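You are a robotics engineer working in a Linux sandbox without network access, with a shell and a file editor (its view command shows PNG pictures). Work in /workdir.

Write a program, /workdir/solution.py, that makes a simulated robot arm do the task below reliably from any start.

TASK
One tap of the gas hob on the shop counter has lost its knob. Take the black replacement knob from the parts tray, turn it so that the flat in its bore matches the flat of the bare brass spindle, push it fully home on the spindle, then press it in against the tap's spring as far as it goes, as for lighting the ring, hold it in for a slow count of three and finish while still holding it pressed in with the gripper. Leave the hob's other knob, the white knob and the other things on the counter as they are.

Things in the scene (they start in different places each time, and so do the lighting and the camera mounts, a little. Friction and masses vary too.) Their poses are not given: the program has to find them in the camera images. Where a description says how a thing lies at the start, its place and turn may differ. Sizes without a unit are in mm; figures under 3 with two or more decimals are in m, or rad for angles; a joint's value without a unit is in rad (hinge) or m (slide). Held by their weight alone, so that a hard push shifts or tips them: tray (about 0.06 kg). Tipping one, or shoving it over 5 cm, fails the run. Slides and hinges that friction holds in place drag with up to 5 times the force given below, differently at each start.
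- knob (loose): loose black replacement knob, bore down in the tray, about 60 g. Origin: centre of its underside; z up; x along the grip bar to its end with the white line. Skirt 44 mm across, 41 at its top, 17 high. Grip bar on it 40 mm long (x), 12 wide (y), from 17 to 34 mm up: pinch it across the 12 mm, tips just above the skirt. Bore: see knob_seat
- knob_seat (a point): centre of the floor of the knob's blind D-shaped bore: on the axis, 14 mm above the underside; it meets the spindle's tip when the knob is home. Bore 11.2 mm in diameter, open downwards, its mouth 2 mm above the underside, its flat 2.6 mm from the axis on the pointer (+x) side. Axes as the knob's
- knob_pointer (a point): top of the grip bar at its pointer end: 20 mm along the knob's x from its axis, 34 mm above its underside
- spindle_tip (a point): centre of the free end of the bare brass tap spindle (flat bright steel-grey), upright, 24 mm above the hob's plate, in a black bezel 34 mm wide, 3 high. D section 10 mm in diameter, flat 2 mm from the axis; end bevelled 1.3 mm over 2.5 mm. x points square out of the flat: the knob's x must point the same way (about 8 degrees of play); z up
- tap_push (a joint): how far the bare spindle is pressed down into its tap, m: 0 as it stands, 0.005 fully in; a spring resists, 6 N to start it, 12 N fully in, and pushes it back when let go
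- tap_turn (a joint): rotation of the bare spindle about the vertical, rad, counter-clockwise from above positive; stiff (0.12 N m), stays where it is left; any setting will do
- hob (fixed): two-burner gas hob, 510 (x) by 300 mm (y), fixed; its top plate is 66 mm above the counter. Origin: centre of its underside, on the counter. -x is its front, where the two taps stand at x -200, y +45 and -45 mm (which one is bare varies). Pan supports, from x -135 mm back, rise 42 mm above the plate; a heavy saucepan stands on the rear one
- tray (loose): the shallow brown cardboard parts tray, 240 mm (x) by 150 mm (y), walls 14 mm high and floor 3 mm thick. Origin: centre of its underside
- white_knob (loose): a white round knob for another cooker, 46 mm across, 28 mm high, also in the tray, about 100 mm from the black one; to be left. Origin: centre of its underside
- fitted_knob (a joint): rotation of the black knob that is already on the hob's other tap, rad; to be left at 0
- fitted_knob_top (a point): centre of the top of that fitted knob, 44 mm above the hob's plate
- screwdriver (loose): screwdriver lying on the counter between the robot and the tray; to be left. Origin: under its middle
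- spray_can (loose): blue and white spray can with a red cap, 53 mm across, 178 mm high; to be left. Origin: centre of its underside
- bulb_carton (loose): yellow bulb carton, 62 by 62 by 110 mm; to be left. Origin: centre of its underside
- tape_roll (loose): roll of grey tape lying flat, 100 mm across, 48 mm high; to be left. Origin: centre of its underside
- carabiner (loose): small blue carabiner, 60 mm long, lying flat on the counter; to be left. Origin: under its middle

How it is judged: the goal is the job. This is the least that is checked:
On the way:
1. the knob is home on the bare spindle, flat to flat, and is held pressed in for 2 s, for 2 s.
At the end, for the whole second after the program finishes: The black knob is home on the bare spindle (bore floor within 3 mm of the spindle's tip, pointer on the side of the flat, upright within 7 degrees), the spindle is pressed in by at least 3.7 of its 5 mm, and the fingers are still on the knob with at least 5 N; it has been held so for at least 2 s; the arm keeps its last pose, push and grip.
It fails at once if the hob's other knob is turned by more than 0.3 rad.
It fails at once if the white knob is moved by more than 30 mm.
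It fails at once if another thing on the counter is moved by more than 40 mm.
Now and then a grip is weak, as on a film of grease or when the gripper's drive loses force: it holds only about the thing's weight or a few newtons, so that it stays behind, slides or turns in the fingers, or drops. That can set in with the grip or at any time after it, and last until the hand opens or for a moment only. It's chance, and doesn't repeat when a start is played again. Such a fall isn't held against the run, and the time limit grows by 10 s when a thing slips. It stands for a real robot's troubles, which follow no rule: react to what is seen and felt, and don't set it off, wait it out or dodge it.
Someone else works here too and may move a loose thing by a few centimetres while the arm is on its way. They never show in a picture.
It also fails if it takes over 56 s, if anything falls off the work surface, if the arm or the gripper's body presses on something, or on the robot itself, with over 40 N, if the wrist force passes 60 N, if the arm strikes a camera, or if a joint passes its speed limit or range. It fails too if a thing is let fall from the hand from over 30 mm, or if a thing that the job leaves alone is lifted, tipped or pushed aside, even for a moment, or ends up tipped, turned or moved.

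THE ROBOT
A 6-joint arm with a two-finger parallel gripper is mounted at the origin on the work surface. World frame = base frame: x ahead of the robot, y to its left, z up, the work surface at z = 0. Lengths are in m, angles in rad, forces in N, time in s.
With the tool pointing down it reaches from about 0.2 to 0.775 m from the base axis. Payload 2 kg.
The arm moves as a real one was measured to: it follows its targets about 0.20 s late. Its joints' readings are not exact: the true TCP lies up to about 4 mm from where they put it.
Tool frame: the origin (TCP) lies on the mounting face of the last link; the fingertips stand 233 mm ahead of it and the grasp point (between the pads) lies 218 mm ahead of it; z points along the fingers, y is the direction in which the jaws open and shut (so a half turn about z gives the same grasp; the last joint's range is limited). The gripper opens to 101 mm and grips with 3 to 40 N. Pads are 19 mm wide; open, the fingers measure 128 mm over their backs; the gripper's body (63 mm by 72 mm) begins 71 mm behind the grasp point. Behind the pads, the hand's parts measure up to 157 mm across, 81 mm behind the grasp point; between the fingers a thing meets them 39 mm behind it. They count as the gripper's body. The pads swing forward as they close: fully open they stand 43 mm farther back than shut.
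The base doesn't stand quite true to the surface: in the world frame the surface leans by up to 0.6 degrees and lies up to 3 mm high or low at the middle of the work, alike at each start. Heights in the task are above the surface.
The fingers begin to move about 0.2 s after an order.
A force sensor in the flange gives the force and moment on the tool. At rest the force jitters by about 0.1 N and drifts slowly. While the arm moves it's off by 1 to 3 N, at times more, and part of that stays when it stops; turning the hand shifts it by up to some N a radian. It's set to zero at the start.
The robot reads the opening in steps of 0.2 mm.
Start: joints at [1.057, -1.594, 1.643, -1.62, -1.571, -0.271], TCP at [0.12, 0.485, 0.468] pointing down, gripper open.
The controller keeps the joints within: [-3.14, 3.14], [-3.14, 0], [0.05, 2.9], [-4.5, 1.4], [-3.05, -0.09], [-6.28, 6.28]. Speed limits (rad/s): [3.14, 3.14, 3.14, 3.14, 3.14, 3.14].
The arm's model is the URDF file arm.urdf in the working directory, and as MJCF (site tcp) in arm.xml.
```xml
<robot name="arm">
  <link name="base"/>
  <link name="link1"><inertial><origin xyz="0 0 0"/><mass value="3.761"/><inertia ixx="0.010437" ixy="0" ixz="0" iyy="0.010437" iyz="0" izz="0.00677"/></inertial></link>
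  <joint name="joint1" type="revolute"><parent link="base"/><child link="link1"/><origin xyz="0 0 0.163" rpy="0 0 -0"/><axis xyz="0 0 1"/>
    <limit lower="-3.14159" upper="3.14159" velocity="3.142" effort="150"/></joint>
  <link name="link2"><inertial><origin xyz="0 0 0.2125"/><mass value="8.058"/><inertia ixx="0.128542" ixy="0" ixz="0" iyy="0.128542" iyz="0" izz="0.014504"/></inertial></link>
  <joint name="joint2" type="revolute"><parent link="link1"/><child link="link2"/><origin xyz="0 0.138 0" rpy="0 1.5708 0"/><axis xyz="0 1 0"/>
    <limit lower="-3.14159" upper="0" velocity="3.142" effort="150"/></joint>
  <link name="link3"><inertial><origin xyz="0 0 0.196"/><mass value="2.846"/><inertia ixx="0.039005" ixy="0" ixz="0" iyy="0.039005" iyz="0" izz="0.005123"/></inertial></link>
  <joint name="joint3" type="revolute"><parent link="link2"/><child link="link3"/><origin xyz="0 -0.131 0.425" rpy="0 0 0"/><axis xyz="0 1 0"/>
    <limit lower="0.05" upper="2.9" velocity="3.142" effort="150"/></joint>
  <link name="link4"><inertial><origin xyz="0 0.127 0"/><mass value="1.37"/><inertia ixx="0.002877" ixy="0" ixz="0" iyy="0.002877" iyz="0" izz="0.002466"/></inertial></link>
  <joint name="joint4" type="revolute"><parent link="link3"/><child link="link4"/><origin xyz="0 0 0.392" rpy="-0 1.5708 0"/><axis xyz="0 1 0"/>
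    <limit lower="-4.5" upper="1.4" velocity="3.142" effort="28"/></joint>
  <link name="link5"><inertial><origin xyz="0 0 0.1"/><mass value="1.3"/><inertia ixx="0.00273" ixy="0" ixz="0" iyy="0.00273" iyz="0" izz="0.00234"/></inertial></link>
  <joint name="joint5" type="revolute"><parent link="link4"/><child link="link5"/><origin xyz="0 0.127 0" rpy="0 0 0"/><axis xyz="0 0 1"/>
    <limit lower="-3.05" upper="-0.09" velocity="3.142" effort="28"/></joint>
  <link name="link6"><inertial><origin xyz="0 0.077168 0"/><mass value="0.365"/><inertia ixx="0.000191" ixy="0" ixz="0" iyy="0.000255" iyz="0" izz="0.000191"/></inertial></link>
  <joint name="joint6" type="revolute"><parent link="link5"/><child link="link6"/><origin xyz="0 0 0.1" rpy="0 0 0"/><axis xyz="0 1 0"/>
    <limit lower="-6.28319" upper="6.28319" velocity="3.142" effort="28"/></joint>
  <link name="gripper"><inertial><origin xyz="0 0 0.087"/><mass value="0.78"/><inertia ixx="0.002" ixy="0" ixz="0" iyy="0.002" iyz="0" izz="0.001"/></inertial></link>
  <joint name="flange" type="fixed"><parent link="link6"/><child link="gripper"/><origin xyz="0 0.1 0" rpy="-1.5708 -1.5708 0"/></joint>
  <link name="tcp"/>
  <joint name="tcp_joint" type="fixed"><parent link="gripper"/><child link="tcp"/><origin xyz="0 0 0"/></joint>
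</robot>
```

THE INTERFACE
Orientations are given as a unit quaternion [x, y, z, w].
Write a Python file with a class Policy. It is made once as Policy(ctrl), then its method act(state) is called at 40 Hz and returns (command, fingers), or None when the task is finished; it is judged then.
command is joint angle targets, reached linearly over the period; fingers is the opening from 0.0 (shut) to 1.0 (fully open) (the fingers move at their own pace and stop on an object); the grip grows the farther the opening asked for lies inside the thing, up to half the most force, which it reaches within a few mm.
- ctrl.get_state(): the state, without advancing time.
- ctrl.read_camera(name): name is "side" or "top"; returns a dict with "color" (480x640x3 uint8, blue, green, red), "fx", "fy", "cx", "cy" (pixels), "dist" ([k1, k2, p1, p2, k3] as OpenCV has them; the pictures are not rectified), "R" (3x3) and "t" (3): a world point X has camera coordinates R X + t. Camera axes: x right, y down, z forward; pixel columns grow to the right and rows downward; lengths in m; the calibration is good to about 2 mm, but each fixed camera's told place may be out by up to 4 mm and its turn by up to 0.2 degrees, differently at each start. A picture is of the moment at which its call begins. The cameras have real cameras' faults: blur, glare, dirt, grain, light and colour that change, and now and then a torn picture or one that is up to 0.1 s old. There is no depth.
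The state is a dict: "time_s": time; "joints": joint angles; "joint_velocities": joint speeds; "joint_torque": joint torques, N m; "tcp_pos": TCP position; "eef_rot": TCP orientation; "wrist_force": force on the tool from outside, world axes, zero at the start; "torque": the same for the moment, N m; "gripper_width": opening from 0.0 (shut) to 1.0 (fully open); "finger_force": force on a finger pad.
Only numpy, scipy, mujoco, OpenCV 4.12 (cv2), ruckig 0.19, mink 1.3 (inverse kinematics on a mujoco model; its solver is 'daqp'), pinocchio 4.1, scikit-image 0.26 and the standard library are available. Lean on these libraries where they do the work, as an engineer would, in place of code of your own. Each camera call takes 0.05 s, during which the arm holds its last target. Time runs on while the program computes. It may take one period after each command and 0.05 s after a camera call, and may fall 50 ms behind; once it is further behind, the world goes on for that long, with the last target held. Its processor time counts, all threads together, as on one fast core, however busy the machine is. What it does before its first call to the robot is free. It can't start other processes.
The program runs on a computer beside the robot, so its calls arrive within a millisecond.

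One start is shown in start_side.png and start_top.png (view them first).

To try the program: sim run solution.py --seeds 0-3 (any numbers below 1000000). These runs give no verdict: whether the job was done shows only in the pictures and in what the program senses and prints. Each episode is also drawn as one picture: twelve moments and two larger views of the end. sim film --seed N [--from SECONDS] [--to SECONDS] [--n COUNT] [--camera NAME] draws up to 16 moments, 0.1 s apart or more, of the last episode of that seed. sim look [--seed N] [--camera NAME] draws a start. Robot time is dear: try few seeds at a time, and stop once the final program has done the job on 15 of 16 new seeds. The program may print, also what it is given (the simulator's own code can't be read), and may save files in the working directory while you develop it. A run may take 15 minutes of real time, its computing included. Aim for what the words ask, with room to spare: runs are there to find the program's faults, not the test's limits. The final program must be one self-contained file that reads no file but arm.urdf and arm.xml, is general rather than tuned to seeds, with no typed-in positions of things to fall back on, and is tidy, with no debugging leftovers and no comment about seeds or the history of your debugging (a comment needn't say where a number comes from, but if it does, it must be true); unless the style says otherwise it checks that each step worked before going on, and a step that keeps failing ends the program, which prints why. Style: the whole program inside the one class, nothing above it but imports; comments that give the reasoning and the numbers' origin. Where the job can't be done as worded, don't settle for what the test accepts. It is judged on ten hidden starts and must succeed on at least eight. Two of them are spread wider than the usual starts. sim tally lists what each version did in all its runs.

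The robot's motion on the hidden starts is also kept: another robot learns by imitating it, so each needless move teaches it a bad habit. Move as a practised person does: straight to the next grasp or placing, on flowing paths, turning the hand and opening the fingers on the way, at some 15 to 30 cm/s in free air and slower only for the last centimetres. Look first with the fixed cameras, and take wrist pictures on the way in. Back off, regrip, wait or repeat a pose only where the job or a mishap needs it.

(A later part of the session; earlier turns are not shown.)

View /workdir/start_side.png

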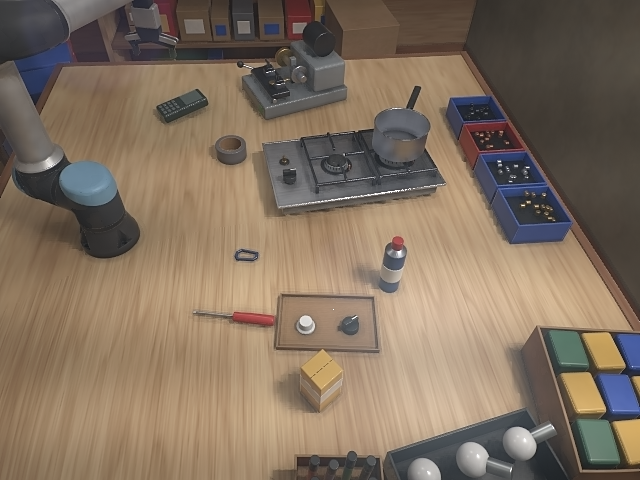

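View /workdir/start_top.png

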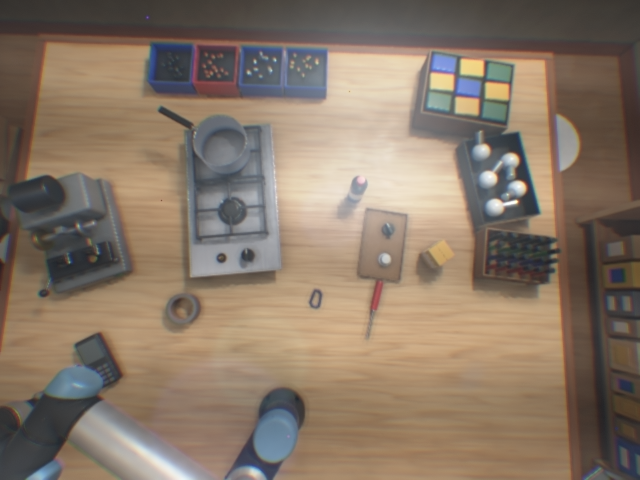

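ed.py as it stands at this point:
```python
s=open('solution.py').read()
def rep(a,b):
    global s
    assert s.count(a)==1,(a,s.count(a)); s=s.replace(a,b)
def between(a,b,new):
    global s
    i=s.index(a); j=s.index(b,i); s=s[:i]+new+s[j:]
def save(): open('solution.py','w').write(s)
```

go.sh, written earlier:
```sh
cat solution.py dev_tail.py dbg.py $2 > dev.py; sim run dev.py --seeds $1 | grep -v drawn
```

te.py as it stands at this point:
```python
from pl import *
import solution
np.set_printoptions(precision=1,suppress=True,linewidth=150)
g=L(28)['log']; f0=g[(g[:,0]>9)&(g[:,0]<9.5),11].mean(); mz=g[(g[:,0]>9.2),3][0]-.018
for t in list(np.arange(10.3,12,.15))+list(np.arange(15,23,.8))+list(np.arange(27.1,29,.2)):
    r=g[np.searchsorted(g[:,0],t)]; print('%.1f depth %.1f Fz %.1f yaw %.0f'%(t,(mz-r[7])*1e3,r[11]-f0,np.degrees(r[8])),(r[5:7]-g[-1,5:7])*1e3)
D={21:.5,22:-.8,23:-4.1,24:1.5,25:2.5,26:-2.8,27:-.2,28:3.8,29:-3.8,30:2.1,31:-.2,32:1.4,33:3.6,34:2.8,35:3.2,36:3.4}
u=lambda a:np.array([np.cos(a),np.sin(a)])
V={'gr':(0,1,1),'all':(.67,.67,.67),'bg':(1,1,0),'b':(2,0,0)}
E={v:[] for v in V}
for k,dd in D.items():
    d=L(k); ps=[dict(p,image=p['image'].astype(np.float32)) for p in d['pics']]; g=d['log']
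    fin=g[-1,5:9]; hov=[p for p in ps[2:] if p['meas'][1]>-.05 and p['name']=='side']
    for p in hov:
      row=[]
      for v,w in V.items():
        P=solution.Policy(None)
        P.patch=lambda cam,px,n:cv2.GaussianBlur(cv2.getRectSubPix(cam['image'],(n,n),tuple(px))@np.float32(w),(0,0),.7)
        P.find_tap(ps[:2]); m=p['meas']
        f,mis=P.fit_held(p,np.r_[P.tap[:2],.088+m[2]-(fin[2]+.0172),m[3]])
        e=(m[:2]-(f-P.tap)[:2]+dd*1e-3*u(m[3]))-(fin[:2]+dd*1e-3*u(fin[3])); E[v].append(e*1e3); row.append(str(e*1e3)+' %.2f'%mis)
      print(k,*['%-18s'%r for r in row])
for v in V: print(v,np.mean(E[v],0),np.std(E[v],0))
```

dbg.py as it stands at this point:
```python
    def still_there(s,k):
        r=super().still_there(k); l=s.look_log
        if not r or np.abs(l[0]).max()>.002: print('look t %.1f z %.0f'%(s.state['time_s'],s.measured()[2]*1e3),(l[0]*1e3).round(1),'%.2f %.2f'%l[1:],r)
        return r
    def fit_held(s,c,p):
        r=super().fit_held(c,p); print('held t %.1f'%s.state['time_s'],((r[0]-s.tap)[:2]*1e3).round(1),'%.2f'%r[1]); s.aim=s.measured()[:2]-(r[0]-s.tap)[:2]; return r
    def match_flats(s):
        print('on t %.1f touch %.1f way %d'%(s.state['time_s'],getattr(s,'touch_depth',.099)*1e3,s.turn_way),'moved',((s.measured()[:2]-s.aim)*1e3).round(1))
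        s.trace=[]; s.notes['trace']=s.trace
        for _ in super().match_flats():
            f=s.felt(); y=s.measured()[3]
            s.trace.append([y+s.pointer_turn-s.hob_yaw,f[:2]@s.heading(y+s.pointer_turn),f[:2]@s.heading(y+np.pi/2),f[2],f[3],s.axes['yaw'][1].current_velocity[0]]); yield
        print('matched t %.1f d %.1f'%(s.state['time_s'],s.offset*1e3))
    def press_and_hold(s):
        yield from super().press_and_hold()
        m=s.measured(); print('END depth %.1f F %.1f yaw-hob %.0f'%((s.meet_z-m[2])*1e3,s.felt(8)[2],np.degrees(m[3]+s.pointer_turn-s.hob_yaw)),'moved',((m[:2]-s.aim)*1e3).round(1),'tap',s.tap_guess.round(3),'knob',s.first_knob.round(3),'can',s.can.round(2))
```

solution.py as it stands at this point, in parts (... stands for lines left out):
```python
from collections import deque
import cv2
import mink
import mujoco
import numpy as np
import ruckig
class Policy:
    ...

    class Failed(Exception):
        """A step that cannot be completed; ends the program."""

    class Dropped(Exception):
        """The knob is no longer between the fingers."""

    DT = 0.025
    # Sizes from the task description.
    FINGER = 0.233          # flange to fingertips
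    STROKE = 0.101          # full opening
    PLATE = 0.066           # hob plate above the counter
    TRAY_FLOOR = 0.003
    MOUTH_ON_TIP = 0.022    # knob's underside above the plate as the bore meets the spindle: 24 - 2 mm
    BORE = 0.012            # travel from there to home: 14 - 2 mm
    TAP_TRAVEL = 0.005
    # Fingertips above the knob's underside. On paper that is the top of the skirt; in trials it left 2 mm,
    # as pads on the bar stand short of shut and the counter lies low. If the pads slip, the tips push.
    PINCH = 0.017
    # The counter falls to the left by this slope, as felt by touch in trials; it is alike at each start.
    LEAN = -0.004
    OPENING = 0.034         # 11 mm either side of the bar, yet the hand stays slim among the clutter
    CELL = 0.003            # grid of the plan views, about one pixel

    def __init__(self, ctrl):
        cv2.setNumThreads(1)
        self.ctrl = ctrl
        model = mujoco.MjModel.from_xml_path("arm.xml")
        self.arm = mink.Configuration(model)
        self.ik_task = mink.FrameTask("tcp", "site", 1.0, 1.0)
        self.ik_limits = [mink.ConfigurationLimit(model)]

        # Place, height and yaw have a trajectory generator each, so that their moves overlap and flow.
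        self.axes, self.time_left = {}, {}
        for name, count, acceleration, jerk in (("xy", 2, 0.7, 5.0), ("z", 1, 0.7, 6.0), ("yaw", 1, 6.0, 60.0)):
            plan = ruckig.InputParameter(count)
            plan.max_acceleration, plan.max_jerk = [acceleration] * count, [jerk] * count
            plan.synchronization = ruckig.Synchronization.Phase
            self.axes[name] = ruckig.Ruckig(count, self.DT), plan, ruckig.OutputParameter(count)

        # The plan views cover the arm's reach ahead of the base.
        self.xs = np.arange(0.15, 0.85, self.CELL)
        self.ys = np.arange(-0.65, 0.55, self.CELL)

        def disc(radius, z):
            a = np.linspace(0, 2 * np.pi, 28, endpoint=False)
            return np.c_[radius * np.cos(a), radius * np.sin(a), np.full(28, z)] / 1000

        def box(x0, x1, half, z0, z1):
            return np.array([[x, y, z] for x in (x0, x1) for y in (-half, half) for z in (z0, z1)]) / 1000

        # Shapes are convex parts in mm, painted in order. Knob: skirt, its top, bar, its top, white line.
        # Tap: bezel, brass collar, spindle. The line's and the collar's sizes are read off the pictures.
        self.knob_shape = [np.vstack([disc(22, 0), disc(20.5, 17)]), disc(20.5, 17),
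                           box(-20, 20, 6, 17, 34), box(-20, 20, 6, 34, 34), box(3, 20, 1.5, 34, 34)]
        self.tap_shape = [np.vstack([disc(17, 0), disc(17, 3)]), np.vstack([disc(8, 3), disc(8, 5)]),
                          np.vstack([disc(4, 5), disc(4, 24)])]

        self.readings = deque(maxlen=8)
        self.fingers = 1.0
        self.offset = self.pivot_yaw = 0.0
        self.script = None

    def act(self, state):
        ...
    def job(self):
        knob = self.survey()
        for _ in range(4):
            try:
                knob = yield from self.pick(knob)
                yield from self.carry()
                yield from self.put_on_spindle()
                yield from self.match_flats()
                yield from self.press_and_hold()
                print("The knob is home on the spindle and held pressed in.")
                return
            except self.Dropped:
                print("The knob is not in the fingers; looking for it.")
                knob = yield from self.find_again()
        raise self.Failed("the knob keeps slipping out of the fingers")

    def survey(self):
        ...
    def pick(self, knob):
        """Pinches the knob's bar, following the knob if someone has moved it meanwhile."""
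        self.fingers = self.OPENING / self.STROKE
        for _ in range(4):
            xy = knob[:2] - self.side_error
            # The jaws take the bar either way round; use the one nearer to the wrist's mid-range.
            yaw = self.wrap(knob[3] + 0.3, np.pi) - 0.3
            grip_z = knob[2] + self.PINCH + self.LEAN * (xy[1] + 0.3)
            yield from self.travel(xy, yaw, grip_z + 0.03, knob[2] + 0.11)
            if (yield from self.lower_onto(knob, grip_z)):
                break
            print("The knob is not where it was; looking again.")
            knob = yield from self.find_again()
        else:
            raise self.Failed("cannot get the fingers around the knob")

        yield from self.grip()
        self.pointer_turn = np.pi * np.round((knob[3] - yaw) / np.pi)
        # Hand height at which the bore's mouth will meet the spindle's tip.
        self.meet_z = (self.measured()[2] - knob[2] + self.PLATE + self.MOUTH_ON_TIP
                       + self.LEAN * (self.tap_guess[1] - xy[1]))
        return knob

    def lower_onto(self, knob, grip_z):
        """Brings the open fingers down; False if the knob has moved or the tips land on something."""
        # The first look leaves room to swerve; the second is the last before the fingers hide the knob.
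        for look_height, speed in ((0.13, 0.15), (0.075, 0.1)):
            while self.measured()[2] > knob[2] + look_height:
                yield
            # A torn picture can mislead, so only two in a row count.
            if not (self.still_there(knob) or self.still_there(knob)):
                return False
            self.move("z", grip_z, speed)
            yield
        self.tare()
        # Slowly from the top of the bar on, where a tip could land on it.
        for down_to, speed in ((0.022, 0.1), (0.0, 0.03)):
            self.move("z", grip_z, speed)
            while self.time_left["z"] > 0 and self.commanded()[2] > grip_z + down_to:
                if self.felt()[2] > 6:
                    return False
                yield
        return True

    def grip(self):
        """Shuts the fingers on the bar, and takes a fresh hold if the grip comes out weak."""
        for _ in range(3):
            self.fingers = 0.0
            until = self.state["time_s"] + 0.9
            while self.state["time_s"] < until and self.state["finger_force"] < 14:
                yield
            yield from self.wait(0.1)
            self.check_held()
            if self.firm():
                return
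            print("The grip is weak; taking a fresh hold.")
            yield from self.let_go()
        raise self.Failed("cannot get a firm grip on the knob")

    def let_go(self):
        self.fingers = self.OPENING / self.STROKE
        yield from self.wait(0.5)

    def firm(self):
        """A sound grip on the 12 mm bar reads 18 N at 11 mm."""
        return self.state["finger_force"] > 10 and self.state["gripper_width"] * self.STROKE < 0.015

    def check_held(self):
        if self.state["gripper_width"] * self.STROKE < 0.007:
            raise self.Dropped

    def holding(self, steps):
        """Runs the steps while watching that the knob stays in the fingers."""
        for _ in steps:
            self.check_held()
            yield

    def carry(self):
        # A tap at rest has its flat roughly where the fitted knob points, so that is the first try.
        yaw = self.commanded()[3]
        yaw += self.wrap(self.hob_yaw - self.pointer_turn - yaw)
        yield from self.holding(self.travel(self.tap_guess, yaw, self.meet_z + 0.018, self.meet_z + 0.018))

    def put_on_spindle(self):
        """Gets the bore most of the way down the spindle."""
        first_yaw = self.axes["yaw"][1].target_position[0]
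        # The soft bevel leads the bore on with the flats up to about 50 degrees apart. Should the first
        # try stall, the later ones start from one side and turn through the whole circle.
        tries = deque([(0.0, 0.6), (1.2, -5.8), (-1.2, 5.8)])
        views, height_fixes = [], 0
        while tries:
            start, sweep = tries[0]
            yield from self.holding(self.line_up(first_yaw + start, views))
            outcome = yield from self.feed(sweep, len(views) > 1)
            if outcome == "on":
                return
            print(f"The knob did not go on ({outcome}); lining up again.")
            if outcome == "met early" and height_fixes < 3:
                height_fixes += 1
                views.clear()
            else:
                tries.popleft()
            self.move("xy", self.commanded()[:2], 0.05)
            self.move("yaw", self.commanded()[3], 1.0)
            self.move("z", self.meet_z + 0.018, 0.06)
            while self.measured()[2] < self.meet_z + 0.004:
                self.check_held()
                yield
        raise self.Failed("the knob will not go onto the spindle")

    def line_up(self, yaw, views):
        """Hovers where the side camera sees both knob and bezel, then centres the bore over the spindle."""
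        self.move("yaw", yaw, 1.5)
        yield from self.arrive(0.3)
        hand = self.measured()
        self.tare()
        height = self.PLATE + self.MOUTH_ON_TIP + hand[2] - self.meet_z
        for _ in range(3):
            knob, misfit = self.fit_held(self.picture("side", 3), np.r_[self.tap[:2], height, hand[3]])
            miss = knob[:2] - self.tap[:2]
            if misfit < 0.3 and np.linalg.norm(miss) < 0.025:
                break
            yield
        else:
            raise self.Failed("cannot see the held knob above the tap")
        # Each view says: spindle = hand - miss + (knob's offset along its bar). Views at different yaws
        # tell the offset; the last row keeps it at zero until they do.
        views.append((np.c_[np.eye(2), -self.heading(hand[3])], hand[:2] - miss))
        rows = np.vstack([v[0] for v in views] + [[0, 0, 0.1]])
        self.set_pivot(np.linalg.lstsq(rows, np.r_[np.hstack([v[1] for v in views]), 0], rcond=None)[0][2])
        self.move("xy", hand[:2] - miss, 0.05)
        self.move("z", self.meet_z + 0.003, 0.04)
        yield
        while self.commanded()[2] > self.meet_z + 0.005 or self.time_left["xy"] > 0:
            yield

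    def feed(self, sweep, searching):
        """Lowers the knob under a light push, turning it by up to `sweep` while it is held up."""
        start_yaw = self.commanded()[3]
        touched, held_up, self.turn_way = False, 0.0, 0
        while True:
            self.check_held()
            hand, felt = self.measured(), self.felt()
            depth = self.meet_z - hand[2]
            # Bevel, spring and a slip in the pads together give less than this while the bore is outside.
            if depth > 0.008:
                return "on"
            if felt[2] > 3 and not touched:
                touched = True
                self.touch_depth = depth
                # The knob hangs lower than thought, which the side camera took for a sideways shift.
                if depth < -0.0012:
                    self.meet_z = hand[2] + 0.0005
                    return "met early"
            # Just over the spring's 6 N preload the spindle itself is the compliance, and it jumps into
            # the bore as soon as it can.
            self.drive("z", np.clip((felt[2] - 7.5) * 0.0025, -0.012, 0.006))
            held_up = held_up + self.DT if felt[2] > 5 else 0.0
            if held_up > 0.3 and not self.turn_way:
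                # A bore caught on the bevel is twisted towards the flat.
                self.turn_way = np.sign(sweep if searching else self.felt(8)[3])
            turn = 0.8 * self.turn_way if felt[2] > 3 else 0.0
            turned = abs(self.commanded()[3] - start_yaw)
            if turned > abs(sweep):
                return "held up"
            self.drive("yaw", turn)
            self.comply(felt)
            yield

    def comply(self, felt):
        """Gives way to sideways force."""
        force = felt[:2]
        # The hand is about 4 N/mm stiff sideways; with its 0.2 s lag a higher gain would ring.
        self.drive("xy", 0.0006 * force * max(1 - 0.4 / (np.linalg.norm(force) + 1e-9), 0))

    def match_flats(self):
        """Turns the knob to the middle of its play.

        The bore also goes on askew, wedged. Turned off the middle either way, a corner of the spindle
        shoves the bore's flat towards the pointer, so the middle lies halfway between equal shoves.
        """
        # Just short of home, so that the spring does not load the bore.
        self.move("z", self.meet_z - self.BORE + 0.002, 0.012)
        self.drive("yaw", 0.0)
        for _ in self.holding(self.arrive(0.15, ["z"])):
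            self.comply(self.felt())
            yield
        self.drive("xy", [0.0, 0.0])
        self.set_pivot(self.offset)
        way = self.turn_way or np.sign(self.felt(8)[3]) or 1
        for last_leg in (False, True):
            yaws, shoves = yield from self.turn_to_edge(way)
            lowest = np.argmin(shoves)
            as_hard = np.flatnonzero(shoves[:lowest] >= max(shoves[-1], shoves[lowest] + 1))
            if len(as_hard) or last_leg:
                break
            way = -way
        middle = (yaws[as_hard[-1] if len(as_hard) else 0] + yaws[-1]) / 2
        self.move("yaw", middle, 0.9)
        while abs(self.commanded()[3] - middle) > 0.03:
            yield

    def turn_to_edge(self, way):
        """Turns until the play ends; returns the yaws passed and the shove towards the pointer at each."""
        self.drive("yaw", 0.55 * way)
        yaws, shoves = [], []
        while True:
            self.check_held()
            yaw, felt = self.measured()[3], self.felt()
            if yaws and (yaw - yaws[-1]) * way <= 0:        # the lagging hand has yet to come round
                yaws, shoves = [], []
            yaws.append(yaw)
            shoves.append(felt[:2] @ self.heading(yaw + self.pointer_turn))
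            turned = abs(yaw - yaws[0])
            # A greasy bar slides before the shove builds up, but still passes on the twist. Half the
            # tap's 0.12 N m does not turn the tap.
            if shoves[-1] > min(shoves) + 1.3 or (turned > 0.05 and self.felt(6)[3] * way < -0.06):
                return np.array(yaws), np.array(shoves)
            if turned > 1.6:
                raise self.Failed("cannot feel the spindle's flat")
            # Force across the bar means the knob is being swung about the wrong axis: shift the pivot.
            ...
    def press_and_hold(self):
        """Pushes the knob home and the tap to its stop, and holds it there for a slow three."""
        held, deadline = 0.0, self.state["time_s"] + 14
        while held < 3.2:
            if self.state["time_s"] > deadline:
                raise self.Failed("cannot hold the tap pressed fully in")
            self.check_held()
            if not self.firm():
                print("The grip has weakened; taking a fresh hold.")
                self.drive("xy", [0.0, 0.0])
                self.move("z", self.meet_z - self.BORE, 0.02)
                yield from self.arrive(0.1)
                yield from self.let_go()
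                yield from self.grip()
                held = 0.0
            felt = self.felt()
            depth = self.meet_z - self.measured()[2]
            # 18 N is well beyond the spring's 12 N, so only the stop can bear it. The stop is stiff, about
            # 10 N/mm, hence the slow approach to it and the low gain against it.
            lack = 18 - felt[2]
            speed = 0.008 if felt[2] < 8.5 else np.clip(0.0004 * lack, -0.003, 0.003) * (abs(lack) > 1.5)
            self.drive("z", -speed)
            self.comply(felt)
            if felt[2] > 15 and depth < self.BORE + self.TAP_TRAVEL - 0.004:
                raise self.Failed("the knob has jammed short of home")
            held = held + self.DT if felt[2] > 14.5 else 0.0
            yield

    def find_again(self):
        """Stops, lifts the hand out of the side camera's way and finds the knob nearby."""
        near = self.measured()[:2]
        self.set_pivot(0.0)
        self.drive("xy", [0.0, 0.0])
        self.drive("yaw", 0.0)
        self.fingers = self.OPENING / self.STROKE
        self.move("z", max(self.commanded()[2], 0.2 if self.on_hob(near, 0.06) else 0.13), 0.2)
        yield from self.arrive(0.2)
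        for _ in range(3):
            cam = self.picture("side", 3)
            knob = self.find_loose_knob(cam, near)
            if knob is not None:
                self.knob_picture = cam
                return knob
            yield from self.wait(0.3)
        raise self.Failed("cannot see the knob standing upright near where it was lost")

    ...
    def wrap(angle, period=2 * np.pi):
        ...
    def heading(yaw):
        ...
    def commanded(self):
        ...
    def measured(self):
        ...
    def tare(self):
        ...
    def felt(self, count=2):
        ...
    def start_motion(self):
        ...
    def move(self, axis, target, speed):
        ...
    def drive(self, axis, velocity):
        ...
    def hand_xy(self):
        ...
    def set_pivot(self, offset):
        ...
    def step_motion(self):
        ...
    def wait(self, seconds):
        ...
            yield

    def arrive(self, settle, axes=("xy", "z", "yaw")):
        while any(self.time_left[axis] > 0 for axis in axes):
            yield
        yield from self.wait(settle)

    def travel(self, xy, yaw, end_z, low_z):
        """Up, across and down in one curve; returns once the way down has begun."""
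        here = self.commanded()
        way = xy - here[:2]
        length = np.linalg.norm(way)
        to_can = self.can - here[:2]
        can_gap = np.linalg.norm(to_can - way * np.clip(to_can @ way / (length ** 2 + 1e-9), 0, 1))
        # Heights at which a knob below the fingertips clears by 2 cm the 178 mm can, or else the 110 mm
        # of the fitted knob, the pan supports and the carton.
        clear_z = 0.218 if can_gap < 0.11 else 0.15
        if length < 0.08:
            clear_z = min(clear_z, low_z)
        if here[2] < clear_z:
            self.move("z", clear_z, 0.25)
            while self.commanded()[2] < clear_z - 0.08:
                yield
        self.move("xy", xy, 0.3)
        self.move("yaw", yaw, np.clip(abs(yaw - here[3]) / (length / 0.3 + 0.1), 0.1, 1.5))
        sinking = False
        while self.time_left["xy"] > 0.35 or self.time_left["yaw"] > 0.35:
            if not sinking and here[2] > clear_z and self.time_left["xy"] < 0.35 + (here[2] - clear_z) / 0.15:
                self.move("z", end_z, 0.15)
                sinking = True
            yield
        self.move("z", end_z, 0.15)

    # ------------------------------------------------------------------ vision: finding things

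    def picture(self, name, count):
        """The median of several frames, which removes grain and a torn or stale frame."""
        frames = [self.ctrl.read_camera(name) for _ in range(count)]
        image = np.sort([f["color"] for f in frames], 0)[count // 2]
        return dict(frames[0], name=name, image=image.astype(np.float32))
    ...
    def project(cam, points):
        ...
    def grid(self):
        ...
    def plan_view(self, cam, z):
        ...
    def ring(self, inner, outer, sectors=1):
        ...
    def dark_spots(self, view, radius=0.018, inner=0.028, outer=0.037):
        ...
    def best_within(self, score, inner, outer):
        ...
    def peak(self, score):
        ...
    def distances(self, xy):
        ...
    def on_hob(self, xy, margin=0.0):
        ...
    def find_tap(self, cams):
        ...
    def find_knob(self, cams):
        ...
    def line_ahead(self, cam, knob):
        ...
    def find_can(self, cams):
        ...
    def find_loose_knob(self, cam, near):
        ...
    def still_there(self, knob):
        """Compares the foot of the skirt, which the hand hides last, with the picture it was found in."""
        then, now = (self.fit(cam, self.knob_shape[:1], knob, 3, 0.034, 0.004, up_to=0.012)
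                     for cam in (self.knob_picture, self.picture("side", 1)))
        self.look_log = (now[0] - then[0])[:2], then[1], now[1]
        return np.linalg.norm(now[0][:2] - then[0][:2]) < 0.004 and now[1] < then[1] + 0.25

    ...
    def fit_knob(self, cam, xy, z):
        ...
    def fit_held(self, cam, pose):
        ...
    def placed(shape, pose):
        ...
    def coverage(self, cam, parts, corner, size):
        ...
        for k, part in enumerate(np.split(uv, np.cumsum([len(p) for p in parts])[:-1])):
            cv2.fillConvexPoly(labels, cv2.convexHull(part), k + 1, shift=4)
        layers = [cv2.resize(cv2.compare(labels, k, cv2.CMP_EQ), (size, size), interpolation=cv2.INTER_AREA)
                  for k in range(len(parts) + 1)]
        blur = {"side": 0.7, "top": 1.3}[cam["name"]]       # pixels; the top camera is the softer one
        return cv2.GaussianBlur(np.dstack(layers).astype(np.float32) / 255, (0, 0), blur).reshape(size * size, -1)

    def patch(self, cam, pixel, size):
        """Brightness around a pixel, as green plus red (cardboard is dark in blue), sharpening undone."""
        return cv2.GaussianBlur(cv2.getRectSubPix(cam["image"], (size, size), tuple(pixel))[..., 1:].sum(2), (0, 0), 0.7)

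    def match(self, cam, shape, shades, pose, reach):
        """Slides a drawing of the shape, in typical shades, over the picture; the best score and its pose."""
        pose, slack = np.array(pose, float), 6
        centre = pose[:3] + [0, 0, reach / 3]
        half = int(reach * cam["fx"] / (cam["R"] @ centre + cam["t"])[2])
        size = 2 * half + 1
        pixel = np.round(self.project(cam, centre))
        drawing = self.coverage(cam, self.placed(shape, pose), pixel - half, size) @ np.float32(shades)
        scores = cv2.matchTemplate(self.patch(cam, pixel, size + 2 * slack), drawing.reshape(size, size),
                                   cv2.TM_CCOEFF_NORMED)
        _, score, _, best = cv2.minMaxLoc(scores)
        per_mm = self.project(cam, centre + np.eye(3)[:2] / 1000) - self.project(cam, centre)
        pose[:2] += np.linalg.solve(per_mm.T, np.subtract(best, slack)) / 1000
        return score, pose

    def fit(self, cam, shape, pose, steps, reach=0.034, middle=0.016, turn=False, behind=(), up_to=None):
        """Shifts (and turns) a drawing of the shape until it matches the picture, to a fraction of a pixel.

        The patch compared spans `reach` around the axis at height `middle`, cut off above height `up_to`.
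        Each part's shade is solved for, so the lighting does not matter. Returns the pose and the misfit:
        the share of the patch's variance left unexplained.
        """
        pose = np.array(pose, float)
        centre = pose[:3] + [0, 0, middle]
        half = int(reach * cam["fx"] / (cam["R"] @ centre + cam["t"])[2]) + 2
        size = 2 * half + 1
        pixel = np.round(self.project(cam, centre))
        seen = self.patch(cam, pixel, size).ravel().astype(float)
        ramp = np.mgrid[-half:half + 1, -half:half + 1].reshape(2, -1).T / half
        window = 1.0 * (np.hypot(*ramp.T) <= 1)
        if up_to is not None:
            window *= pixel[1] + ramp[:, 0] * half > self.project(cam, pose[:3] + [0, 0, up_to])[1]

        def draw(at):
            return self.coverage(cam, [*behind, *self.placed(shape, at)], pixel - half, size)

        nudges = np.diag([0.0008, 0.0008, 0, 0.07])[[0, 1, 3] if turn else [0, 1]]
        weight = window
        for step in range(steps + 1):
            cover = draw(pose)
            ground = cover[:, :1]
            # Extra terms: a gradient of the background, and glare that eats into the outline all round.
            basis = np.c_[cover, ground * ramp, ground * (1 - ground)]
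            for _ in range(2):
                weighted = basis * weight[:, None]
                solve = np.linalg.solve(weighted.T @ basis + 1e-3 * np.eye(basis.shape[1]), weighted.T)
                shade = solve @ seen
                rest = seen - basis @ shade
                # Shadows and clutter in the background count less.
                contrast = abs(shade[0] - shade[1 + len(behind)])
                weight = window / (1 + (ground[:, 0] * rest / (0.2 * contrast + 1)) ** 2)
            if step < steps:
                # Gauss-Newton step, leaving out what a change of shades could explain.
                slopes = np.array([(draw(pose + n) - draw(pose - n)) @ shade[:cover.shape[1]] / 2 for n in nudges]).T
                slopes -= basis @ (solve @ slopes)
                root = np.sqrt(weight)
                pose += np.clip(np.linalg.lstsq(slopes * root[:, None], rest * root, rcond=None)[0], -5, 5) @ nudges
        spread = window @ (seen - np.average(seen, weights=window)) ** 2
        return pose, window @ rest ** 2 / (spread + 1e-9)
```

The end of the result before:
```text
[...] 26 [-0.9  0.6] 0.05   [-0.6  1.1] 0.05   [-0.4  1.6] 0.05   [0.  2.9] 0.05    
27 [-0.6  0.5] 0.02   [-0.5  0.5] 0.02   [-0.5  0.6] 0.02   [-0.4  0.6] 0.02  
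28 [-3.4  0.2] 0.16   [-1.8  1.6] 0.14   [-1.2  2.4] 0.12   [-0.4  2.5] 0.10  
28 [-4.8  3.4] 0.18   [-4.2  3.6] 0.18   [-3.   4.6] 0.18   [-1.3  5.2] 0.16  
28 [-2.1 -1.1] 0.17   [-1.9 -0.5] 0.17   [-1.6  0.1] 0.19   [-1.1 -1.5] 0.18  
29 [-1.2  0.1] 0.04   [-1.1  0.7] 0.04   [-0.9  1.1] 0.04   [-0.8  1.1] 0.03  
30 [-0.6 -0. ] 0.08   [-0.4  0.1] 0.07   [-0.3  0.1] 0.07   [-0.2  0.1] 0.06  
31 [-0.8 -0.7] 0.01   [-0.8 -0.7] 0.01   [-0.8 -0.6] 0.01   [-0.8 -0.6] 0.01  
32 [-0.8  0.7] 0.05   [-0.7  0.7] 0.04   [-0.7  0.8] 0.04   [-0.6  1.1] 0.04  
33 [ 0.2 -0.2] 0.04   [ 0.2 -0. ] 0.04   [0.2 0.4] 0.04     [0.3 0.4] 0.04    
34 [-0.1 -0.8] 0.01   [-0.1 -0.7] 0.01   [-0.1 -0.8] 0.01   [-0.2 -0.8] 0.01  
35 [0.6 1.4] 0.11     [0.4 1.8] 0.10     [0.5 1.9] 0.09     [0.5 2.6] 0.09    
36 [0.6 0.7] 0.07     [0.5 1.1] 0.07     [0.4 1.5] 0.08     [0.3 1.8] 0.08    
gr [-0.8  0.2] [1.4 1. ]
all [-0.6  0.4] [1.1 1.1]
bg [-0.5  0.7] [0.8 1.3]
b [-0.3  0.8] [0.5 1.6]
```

```bash
cd /workdir; cp solution.py s_old.py; python - <<'E'
from ed import *
between("    def patch(","    def match(",'''    def patch(self, cam, pixel, size):
        """The picture around a pixel, blurred a little to undo the camera's sharpening."""
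        return cv2.GaussianBlur(cv2.getRectSubPix(cam["image"], (size, size), tuple(pixel)), (0, 0), 0.7)

''')
rep("""        scores = cv2.matchTemplate(self.patch(cam, pixel, size + 2 * slack), drawing.reshape(size, size),
                                   cv2.TM_CCOEFF_NORMED)
""","""        seen = self.patch(cam, pixel, size + 2 * slack)[..., 1:].sum(2)     # cardboard is dark in blue
        scores = cv2.matchTemplate(seen, drawing.reshape(size, size), cv2.TM_CCOEFF_NORMED)
""")
rep(".ravel().astype(float)",".reshape(-1, 3).astype(float)")
between("            # Extra terms: a gradient","XXXX" if 0 else "        spread =",'''            body = cover[:, 1 + len(behind):].sum(1, keepdims=True)
            basis = np.c_[cover, ground * ramp, ground * (1 - ground), self.RAMP * body * ramp[:, 1:]]
            for _ in range(2):
                weighted = basis * weight[:, None]
                solve = np.linalg.solve(weighted.T @ basis + 1e-3 * np.eye(basis.shape[1]), weighted.T)
                shade = solve @ seen
                rest = seen - basis @ shade
                cov = rest.T @ (rest * weight[:, None]) / weight.sum()
                mix = np.linalg.solve(cov + self.REG * np.trace(cov) * np.eye(3) + 1e-6 * np.eye(3), shade[0] - shade[1 + len(behind)])
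                mix /= mix @ (shade[0] - shade[1 + len(behind)]) + 1e-9
                # Shadows and clutter in the background count less.
                weight = window / (1 + (ground[:, 0] * (rest @ mix) / 0.2) ** 2)
            if step < steps:
                # Gauss-Newton step, leaving out what a change of shades could explain.
                tones = shade[:cover.shape[1]] @ mix
                slopes = np.array([(draw(pose + n) - draw(pose - n)) @ tones / 2 for n in nudges]).T
                slopes -= basis @ (solve @ slopes)
                root = np.sqrt(weight)
                pose += np.clip(np.linalg.lstsq(slopes * root[:, None], rest @ mix * root, rcond=None)[0], -5, 5) @ nudges
        seen, rest = seen @ mix, rest @ mix
''')
rep("    DT = 0.025\n","    DT = 0.025\n    RAMP=0;REG=1\n")
save()
t=open('te.py').read()
t=t[:t.index("g=L(28)")]+t[t.index("D={"):]
t=t.replace("V={'gr':(0,1,1),'all':(.67,.67,.67),'bg':(1,1,0),'b':(2,0,0)}","V={str(x):x for x in((0,100),(1,100),(0,.1),(1,.1),(0,.01),(1,.01))}").replace("P.patch=lambda cam,px,n:cv2.GaussianBlur(cv2.getRectSubPix(cam['image'],(n,n),tuple(px))@np.float32(w),(0,0),.7)","P.RAMP,P.REG=w")
open('te.py','w').write(t)
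E
OMP_NUM_THREADS=1 python te.py
```

```text
21 [ 0.3 -1.2] 0.08   [ 1.2 -1.2] 0.09   [ 0.3 -1. ] 0.08   [ 1.2 -1.2] 0.08   [ 0.3 -1.1] 0.07   [ 0.9 -0.9] 0.07  
22 [-0.7 -0.6] 0.04   [-0.8 -0.7] 0.04   [-0.7 -0.5] 0.04   [-0.8 -0.6] 0.04   [-0.6 -0.5] 0.04   [-0.9 -0.5] 0.04  
23 [-0.2 -0.1] 0.02   [ 0.5 -0.1] 0.02   [-0.2 -0.1] 0.02   [ 0.5 -0.1] 0.02   [-0.2 -0.2] 0.02   [ 0.4 -0.1] 0.02  
24 [0.2 0.3] 0.04     [0.5 0.2] 0.04     [0.3 0.4] 0.04     [0.6 0.3] 0.04     [0.7 0.7] 0.03     [0.6 0.6] 0.03    
25 [0.3 0.4] 0.06     [0.1 0.5] 0.06     [0.3 0.3] 0.06     [0.2 0.6] 0.06     [0.5 0.5] 0.06     [0.2 0.7] 0.05    
26 [-0.6  1.1] 0.05   [-0.4  1. ] 0.05   [-0.5  1.6] 0.05   [-0.3  1.3] 0.05   [0.3 3.2] 0.04     [0.  3.9] 0.04    
27 [-0.5  0.5] 0.02   [-1.   0.6] 0.03   [-0.5  0.5] 0.02   [-1.   0.3] 0.03   [-0.5  0.5] 0.02   [-1.   0.5] 0.03  
28 [-1.6  2.3] 0.13   [1.6 1.3] 0.10     [-0.6  2.5] 0.10   [1.6 1.2] 0.09     [1.5 1.6] 0.07     [1.4 1.3] 0.07    
28 [-3.9  4.1] 0.18   [-14.8   4.7] 0.22 [-3.   4.4] 0.18   [-14.8   4.3] 0.22 [-1.2  5.6] 0.15   [-14.8   4.4] 0.22
28 [-1.6 -0.2] 0.17   [-1.7 -0.4] 0.17   [-1.5 -0.4] 0.17   [-1.8 -0.3] 0.17   [-1.6 -1.4] 0.15   [-1.9 -0.3] 0.16  
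29 [-1.1  0.6] 0.04   [-1.3  0.5] 0.04   [-1.   0.9] 0.04   [-1.3  0.6] 0.04   [-0.7  1.2] 0.03   [-1.3  1.3] 0.03  
30 [-0.4  0.2] 0.07   [-0.2  0.3] 0.06   [-0.4  0.2] 0.07   [-0.1  0.3] 0.06   [-0.1  0.3] 0.05   [-0.1  0.4] 0.05  
31 [-0.8 -0.7] 0.01   [-1.1 -0.6] 0.01   [-0.8 -0.7] 0.01   [-1.2 -0.6] 0.01   [-0.8 -0.6] 0.01   [-1.2 -0.6] 0.01  
32 [-0.8  0.7] 0.04   [-0.5  0.8] 0.04   [-0.7  0.8] 0.04   [-0.5  0.9] 0.04   [-0.4  1.1] 0.03   [-0.6  1.3] 0.03  
33 [0.2 0. ] 0.04     [0.7 0.2] 0.04     [0.2 0.3] 0.04     [0.7 0.2] 0.04     [0.3 0.4] 0.04     [0.7 0.3] 0.03    
34 [-0.1 -0.8] 0.01   [-0.1 -0.8] 0.01   [-0.1 -0.8] 0.01   [-0.2 -0.8] 0.01   [-0.2 -0.7] 0.01   [-0.4 -0.7] 0.01  
35 [0.4 2. ] 0.10     [-0.4  1.8] 0.09   [0.6 2. ] 0.09     [-0.4  2.3] 0.08   [0.9 3.3] 0.07     [-0.3  3. ] 0.06  
36 [0.5 1.1] 0.07     [0.3 0.6] 0.07     [0.5 0.8] 0.07     [0.3 0.5] 0.06     [0.2 0.8] 0.07     [0.3 0.3] 0.06    
(0, 100) [-0.6  0.5] [1.  1.2]
(1, 100) [-1.   0.5] [3.5 1.3]
(0, 0.1) [-0.4  0.6] [0.8 1.3]
(1, 0.1) [-1.   0.5] [3.5 1.2]
(0, 0.01) [-0.1  0.8] [0.7 1.7]
(1, 0.01) [-1.   0.8] [3.4 1.5]
```

```bash
cd /workdir; cp s_old.py solution.py; python - <<'E'
from ed import *
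rep('''    DT = 0.025
''','''    class Weakened(Exception):
        """The fingers are on the knob but have lost their force."""

    DT = 0.025
''')
rep('''                yield from self.match_flats()
                yield from self.press_and_hold()
                print("The knob is home on the spindle and held pressed in.")
''','''                yield from self.seat()
                print("The knob is home on the spindle and held pressed in.")
''')
rep("knob = yield from self.pick(knob)","yield from self.pick(knob)")
rep('''                       + self.LEAN * (self.tap_guess[1] - xy[1]))
        return knob
''','''                       + self.LEAN * (self.tap_guess[1] - xy[1]))
''')
between("            # The jaws take the bar","            if (yield from self.lower_onto",'''            yaw = self.wrap(knob[3], np.pi)         # the jaws take the bar either way round
            grip_z = knob[2] + self.PINCH + self.LEAN * (xy[1] - self.first_knob[1])
            # The tips stop short of the 17 mm bar unless the knob is seen to be still there.
            yield from self.travel(xy, yaw, grip_z + 0.02)
''')
between("        for look_height, speed in","    def grip(",'''        for look_height in (0.13, 0.07):
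            while self.measured()[2] > knob[2] + look_height:
                yield
            # A torn picture can mislead, so only two in a row count.
            if not (self.still_there(knob) or self.still_there(knob)):
                return False
            yield
        self.tare()
        self.move("z", grip_z, 0.035)
        for _ in self.arrive(0.0):
            if self.felt()[2] > 6:
                return False
            yield
        return True

''')
between("    def check_held","    def comply(",'''    def check_held(self):
        if self.state["gripper_width"] * self.STROKE < 0.007:
            raise self.Dropped

    def check_firm(self):
        self.check_held()
        if not self.firm():
            raise self.Weakened

    def holding(self, steps):
        """Runs the steps while watching that the knob stays in the fingers."""
        for _ in steps:
            self.check_held()
            yield

    def carry(self):
        # The fitted knob points along the hob, so that is the likeliest way for the flat to face.
        yaw = self.commanded()[3]
        self.likely_yaw = yaw + self.wrap(self.hob_yaw - self.pointer_turn - yaw)
        yield from self.holding(self.travel(self.tap_guess, self.likely_yaw, self.meet_z + self.HOVER))

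    def put_on_spindle(self):
        """Gets the bore most of the way down the spindle."""
        # In trials the bevel led the bore on with the flats up to 50 degrees apart, and each try can
        # turn 30 more either way, so these starts cover the circle.
        views = []
        for start in (0.0, 0.7, np.pi, -0.7):
            for _ in range(3):
                yield from self.holding(self.line_up(self.likely_yaw + start, views))
                outcome = yield from self.feed()
                if outcome == "on":
                    return
                print(f"The knob did not go on ({outcome}); lining up again.")
                self.drive("xy", [0.0, 0.0])
                self.drive("yaw", 0.0)
                self.move("z", self.meet_z + self.HOVER, 0.06)
                yield from self.holding(self.wait(0.4))
                if outcome != "it met the spindle early":
                    break
                views.clear()       # they were worked out for the wrong height
        raise self.Failed("the knob will not go onto the spindle")

    def line_up(self, yaw, views):
        """Hovers where the side camera sees both knob and bezel, then centres the bore over the spindle."""
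        self.move("yaw", yaw, 1.5)
        yield from self.arrive(0.3)
        hand = self.measured()
        self.tare()
        height = self.PLATE + self.MOUTH_ON_TIP + hand[2] - self.meet_z
        for _ in range(3):
            knob, misfit = self.fit_held(self.picture("side", 3), np.r_[self.tap[:2], height, hand[3]])
            miss = knob[:2] - self.tap[:2]
            if misfit < 0.5 and np.linalg.norm(miss) < 0.025:
                break
            yield
        else:
            raise self.Failed("cannot see the held knob above the tap")
        # Each view says: spindle = hand - miss + (knob's offset along its bar). Views at different yaws
        # tell the offset; the last row keeps it at zero until they do.
        views.append((np.c_[np.eye(2), -self.heading(hand[3])], hand[:2] - miss))
        rows = np.vstack([v[0] for v in views] + [[0, 0, 0.3]])
        self.set_pivot(np.linalg.lstsq(rows, np.r_[np.hstack([v[1] for v in views]), 0], rcond=None)[0][2])
        # With the flats askew the bore's room lies away from its flat, so aim a little that way.
        self.move("xy", hand[:2] - miss + 0.0004 * self.heading(yaw + self.pointer_turn), 0.05)
        self.move("z", self.meet_z + 0.003, 0.04)
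        yield
        while self.commanded()[2] > self.meet_z + 0.005 or self.time_left["xy"] > 0:
            yield

    def push_lightly(self):
        """One period of feeding downwards; returns how far the spindle is into the bore, and the forces.

        Just over the spring's preload the spindle itself is the compliance, and it jumps into the bore
        as soon as it can. The spring gives 5 mm between 6 and 12 N.
        """
        self.check_held()
        felt = self.felt()
        self.drive("z", np.clip((felt[2] - 7.5) * 0.0025, -0.012, 0.006))
        entry = self.meet_z - self.measured()[2] - max(self.felt(4)[2] - 6, 0) * self.TAP_TRAVEL / 6
        self.entries.append(entry)
        return entry, felt

    def stalled(self, felt):
        return felt[2] > 5 and len(self.entries) == self.entries.maxlen and self.entries[-1] - self.entries[0] < 0.0008

    def feed(self):
        """Lowers the knob onto the spindle, feeling for the bore and the flat if it is held up."""
        self.entries, self.turn_way = deque(maxlen=14), 0
        while True:
            entry, felt = self.push_lightly()
            if entry > self.ENGAGED:
                return "on"
            if felt[2] > 3 and entry < -0.0015:
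                # The knob hangs lower than thought, which the side camera took for a sideways shift.
                self.meet_z -= entry
                return "it met the spindle early"
            if self.stalled(felt):
                break
            self.comply(felt)
            yield
        # Over the bore the bevelled tip gets about 2 mm in, whatever the turn; beside it, not at all.
        if entry > 0.0016 and (yield from self.turn_on()):
            return "on"
        if not (yield from self.rub()):
            return "the bore was not found"
        return "on" if (yield from self.turn_on()) else "the flat was not found"

    def rub(self):
        """Slides the knob over the spindle's tip in a small spiral until the tip catches in the bore."""
        self.set_pivot(self.offset)
        centre, rim = self.commanded()[:2], np.mean(list(self.entries)[-6:])
        angle, radius = 0.0, 0.0
        while radius < 0.005:
            entry, felt = self.push_lightly()
            if np.mean(list(self.entries)[-3:]) > rim + 0.0012 or np.linalg.norm(felt[:2]) > 5:
                # The command has run ahead of the hand; take it back to where the tip caught.
                self.move("xy", self.measured()[:2], 0.03)
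                for _ in self.arrive(0.1, ["xy"]):
                    self.push_lightly()
                    yield
                return True
            # 7 mm/s, with turns 2.5 mm apart: the bevel and the clearance catch within 1.9 mm.
            angle += 0.007 * self.DT / max(radius, 0.001)
            radius = 0.0025 * angle / (2 * np.pi)
            self.move("xy", centre + radius * self.heading(angle), 0.03)
            yield
        return False

    def turn_on(self):
        """With the tip caught in the bore, turns the knob one way, then the other, until it slides on."""
        start = self.commanded()[3]
        first = np.sign(self.felt(8)[3]) or 1       # the bevel tends to twist the bore towards the flat
        for way in (first, -first):
            self.entries.clear()
            for _ in self.wait(4.0):
                entry, felt = self.push_lightly()
                if entry > self.ENGAGED:
                    self.turn_way = way
                    return True
                turned = (self.commanded()[3] - start) * way
                if turned > 0.55 and self.stalled(felt):
                    break
                self.drive("yaw", 0.8 * way if felt[2] > 4 and turned < 1.2 else 0.0)
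                self.comply(felt)
                yield
        self.drive("yaw", 0.0)
        return False

''')
rep('''    def match_flats(self):''','''    def seat(self):
        """Squares the knob on the spindle and presses it, taking a fresh hold if the grip fades."""
        matched = False
        for _ in range(4):
            try:
                if not matched:
                    yield from self.match_flats()
                    matched = True
                return (yield from self.press_and_hold())
            except self.Weakened:
                print("The grip has weakened; taking a fresh hold.")
                # At this height the knob rests home on the spindle with the spring relaxed.
                self.drive("xy", [0.0, 0.0])
                self.drive("yaw", 0.0)
                self.move("z", self.meet_z - self.BORE, 0.02)
                yield from self.arrive(0.1)
                yield from self.let_go()
                yield from self.grip()
        raise self.Failed("the grip keeps fading")

    def match_flats(self):''')
rep('''            self.check_held()
            yaw, felt = self.measured()[3]''','''            self.check_firm()
            yaw, felt = self.measured()[3]''')
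between('''            self.check_held()
            if not self.firm():
                print("The grip has''','''            felt = self.felt()
            depth = self.meet_z''',"            self.check_firm()\n")
rep('max(self.commanded()[2], 0.2 if self.on_hob(near, 0.06) else 0.13), 0.2)','max(self.commanded()[2], 0.215 if self.on_hob(near, 0.06) else 0.15), 0.2)')
between("    def travel(","    # ------------------------------------------------------------------ vision: finding",'''    def travel(self, xy, yaw, end_z):
        """Up, across and down in one curve; returns once the way down has begun."""
        here = self.commanded()
        way = xy - here[:2]
        length = np.linalg.norm(way)
        to_can = self.can - here[:2]
        can_gap = np.linalg.norm(to_can - way * np.clip(to_can @ way / (length ** 2 + 1e-9), 0, 1))
        # Heights at which a knob below the fingertips clears by 2 cm the 178 mm can, or else the 110 mm
        # of the fitted knob, the pan supports and the carton.
        clear_z = 0.218 if can_gap < 0.11 else 0.15
        if here[2] < clear_z:
            self.move("z", clear_z, 0.25)
            # Away from the hob the rest of the climb can be made on the way.
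            while self.commanded()[2] < clear_z - (0.01 if self.on_hob(here[:2], 0.06) else 0.08):
                yield
        self.move("xy", xy, 0.3)
        self.move("yaw", yaw, np.clip(abs(yaw - here[3]) / (length / 0.3 + 0.1), 0.1, 1.5))
        # The descent passes the clear height 0.35 s before the end, with about 2 cm left to go.
        while max(self.time_left["xy"], self.time_left["yaw"]) > 0.35 + max(here[2] - clear_z, 0) / 0.15:
            yield
        self.move("z", end_z, 0.15)

''')
rep("    CELL = 0.003 ","""    HOVER = 0.018           # above the spindle's tip: the side camera then sees the whole bezel below the knob
    ENGAGED = 0.007         # more than the bevel and a slip in the pads can give while the bore is outside
    CELL = 0.003 """)
rep("        self.look_log = (now[0] - then[0])[:2], then[1], now[1]\n","")
rep("        self.fingers = 1.0\n","        self.fingers = 1.0\n")
save()
E
cat > dbg.py <<'E'
    def fit_held(s,c,p):
        r=super().fit_held(c,p); print('held t %.1f'%s.state['time_s'],((r[0]-s.tap)[:2]*1e3).round(1),'%.2f'%r[1]); s.aim=s.measured()[:2]-(r[0]-s.tap)[:2]; return r
    def rub(s):
        t=s.state['time_s']; e=s.entries[-1]; r=yield from super().rub(); print('rub t %.1f-%.1f entry %.1f-%.1f'%(t,s.state['time_s'],e*1e3,s.entries[-1]*1e3),r); return r
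    def turn_on(s):
        t=s.state['time_s']; e=s.entries[-1]; r=yield from super().turn_on(); print('turn t %.1f-%.1f entry %.1f'%(t,s.state['time_s'],e*1e3),r); return r
    def match_flats(s):
        t=s.state['time_s']; s.trace=[]; s.notes['trace']=s.trace
        for _ in super().match_flats():
            f=s.felt(); y=s.measured()[3]
            s.trace.append([s.wrap(y+s.pointer_turn-s.hob_yaw),f[:2]@s.heading(y+s.pointer_turn),f[:2]@s.heading(y+np.pi/2),f[2],f[3],s.axes['yaw'][1].current_velocity[0]]); yield
        print('match t %.1f-%.1f d %.1f'%(t,s.state['time_s'],s.offset*1e3))
    def press_and_hold(s):
        yield from super().press_and_hold()
        m=s.measured(); print('END depth %.1f F %.1f grip %.0f yaw-hob %.0f'%((s.meet_z-m[2])*1e3,s.felt(8)[2],s.state['finger_force'],np.degrees(s.wrap(m[3]+s.pointer_turn-s.hob_yaw))),'moved',((m[:2]-s.aim)*1e3).round(1))
E
cat > f_pos.py <<'E'

P2=Policy
class Policy(P2):
    def fit_held(s,c,p):
        r=super().fit_held(c,p); a=s.first_knob[0]*200; e=.0035*s.heading(a); print('inject',(e*1e3).round(1)); return r[0]+[*e,0,0],r[1]
E
cat > f_ang.py <<'E'

P2=Policy
class Policy(P2):
    def carry(s):
        o=np.pi if s.first_knob[0]<.4 else 1.15; print('inject turn',o)
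        s.hob_yaw+=o; g=super().carry(); next(g); s.hob_yaw-=o; yield; yield from g
E
cat > f_drop.py <<'E'

P2=Policy
class Policy(P2):
    def carry(s):
        for _ in super().carry():
            m=s.measured(); frac=(m[1]-s.first_knob[1])/(s.tap[1]-s.first_knob[1])
            if not hasattr(s,'did') and frac>(.25 if s.first_knob[0]<.5 else .8):
                s.did=1; s.fingers=.2; print('inject drop',m)
                for i in range(8): yield
                s.fingers=0
            yield
        yield from s.holding(s.wait(.3))
E
sh go.sh 4 ; sh go.sh 5-7 f_pos.py; sh go.sh 0-1 f_ang.py
```

```text
seed 4: ran (21.3 s, 0.42 s of it while the program computed)
  peaks (forces smoothed over 0.04 s; joint_speed as a share of its limit): {'wrist_N': 18.45, 'joint_speed': 0.43}
  printed:
    held t 9.6 [ 4.4 -7.7] 0.14
    rub t 11.1-12.6 entry 1.0-4.5 True
    turn t 12.6-12.8 entry 4.5 True
    match t 12.8-15.3 d 3.2
    END depth 17.3 F 17.5 grip 20 yaw-hob 23 moved [ 2.6 -3.4]
    The knob is home on the spindle and held pressed in.
    log 37
1 run
seed 5: ran (21.3 s, 0.47 s of it while the program computed)
  peaks (forces smoothed over 0.04 s; joint_speed as a share of its limit): {'wrist_N': 18.49, 'joint_speed': 0.29}
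  printed:
    held t 9.1 [ 1.4 -3.4] 0.02
    inject [-0.5 -3.5]
    rub t 10.5-11.9 entry 0.4-3.4 True
    turn t 11.9-12.3 entry 3.4 True
    match t 12.3-15.3 d -0.4
    END depth 16.9 F 17.6 grip 20 yaw-hob 31 moved [ 0.5 -0.6]
    The knob is home on the spindle and held pressed in.
    log 40
seed 6: ran (20.0 s, 0.47 s of it while the program computed)
  peaks (forces smoothed over 0.04 s; joint_speed as a share of its limit): {'wrist_N': 18.59, 'joint_speed': 0.32}
  printed:
    held t 8.6 [-1.9 -4.9] 0.05
    inject [-3.1 -1.7]
    rub t 10.1-11.3 entry 0.7-3.6 True
    turn t 11.3-11.6 entry 3.6 True
    match t 11.6-13.9 d -2.8
    END depth 17.1 F 17.6 grip 20 yaw-hob 22 moved [0.9 0.5]
    The knob is home on the spindle and held pressed in.
    log 38
seed 7: ran (20.99 s, 0.47 s of it while the program computed)
  peaks (forces smoothed over 0.04 s; joint_speed as a share of its limit): {'wrist_N': 18.22, 'joint_speed': 0.28}
  printed:
    held t 9.0 [ 1.4 -4.8] 0.06
    inject [ 3.2 -1.3]
    rub t 10.4-11.9 entry 0.6-3.3 True
    turn t 11.9-12.2 entry 3.3 True
    match t 12.2-14.9 d 4.5
    END depth 17.3 F 17.3 grip 20 yaw-hob -5 moved [-0.5  0.1]
    The knob is home on the spindle and held pressed in.
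    log 39
3 run
seed 0: ran (23.35 s, 0.45 s of it while the program computed)
  peaks (forces smoothed over 0.04 s; joint_speed as a share of its limit): {'wrist_N': 18.61, 'joint_speed': 0.68}
  printed:
    inject turn 3.141592653589793
    held t 9.6 [ 2.  -1.7] 0.04
    rub t 11.0-12.0 entry 1.1-3.3 True
    turn t 12.0-12.8 entry 3.3 True
    match t 12.8-17.3 d -1.5
    END depth 17.5 F 17.9 grip 20 yaw-hob 149 moved [-1.6  3.1]
    The knob is home on the spindle and held pressed in.
    log 41
seed 1: ran (21.32 s, 0.42 s of it while the program computed)
  peaks (forces smoothed over 0.04 s; joint_speed as a share of its limit): {'wrist_N': 20.0, 'joint_speed': 0.29}
  printed:
    inject turn 1.15
    held t 9.2 [ 1.1 -0.9] 0.04
    turn t 10.8-12.9 entry 2.9 True
    match t 12.9-14.7 d -1.2
    END depth 17.3 F 18.7 grip 23 yaw-hob 51 moved [0.5 1. ]
    The knob is home on the spindle and held pressed in.
    log 42
2 run
```

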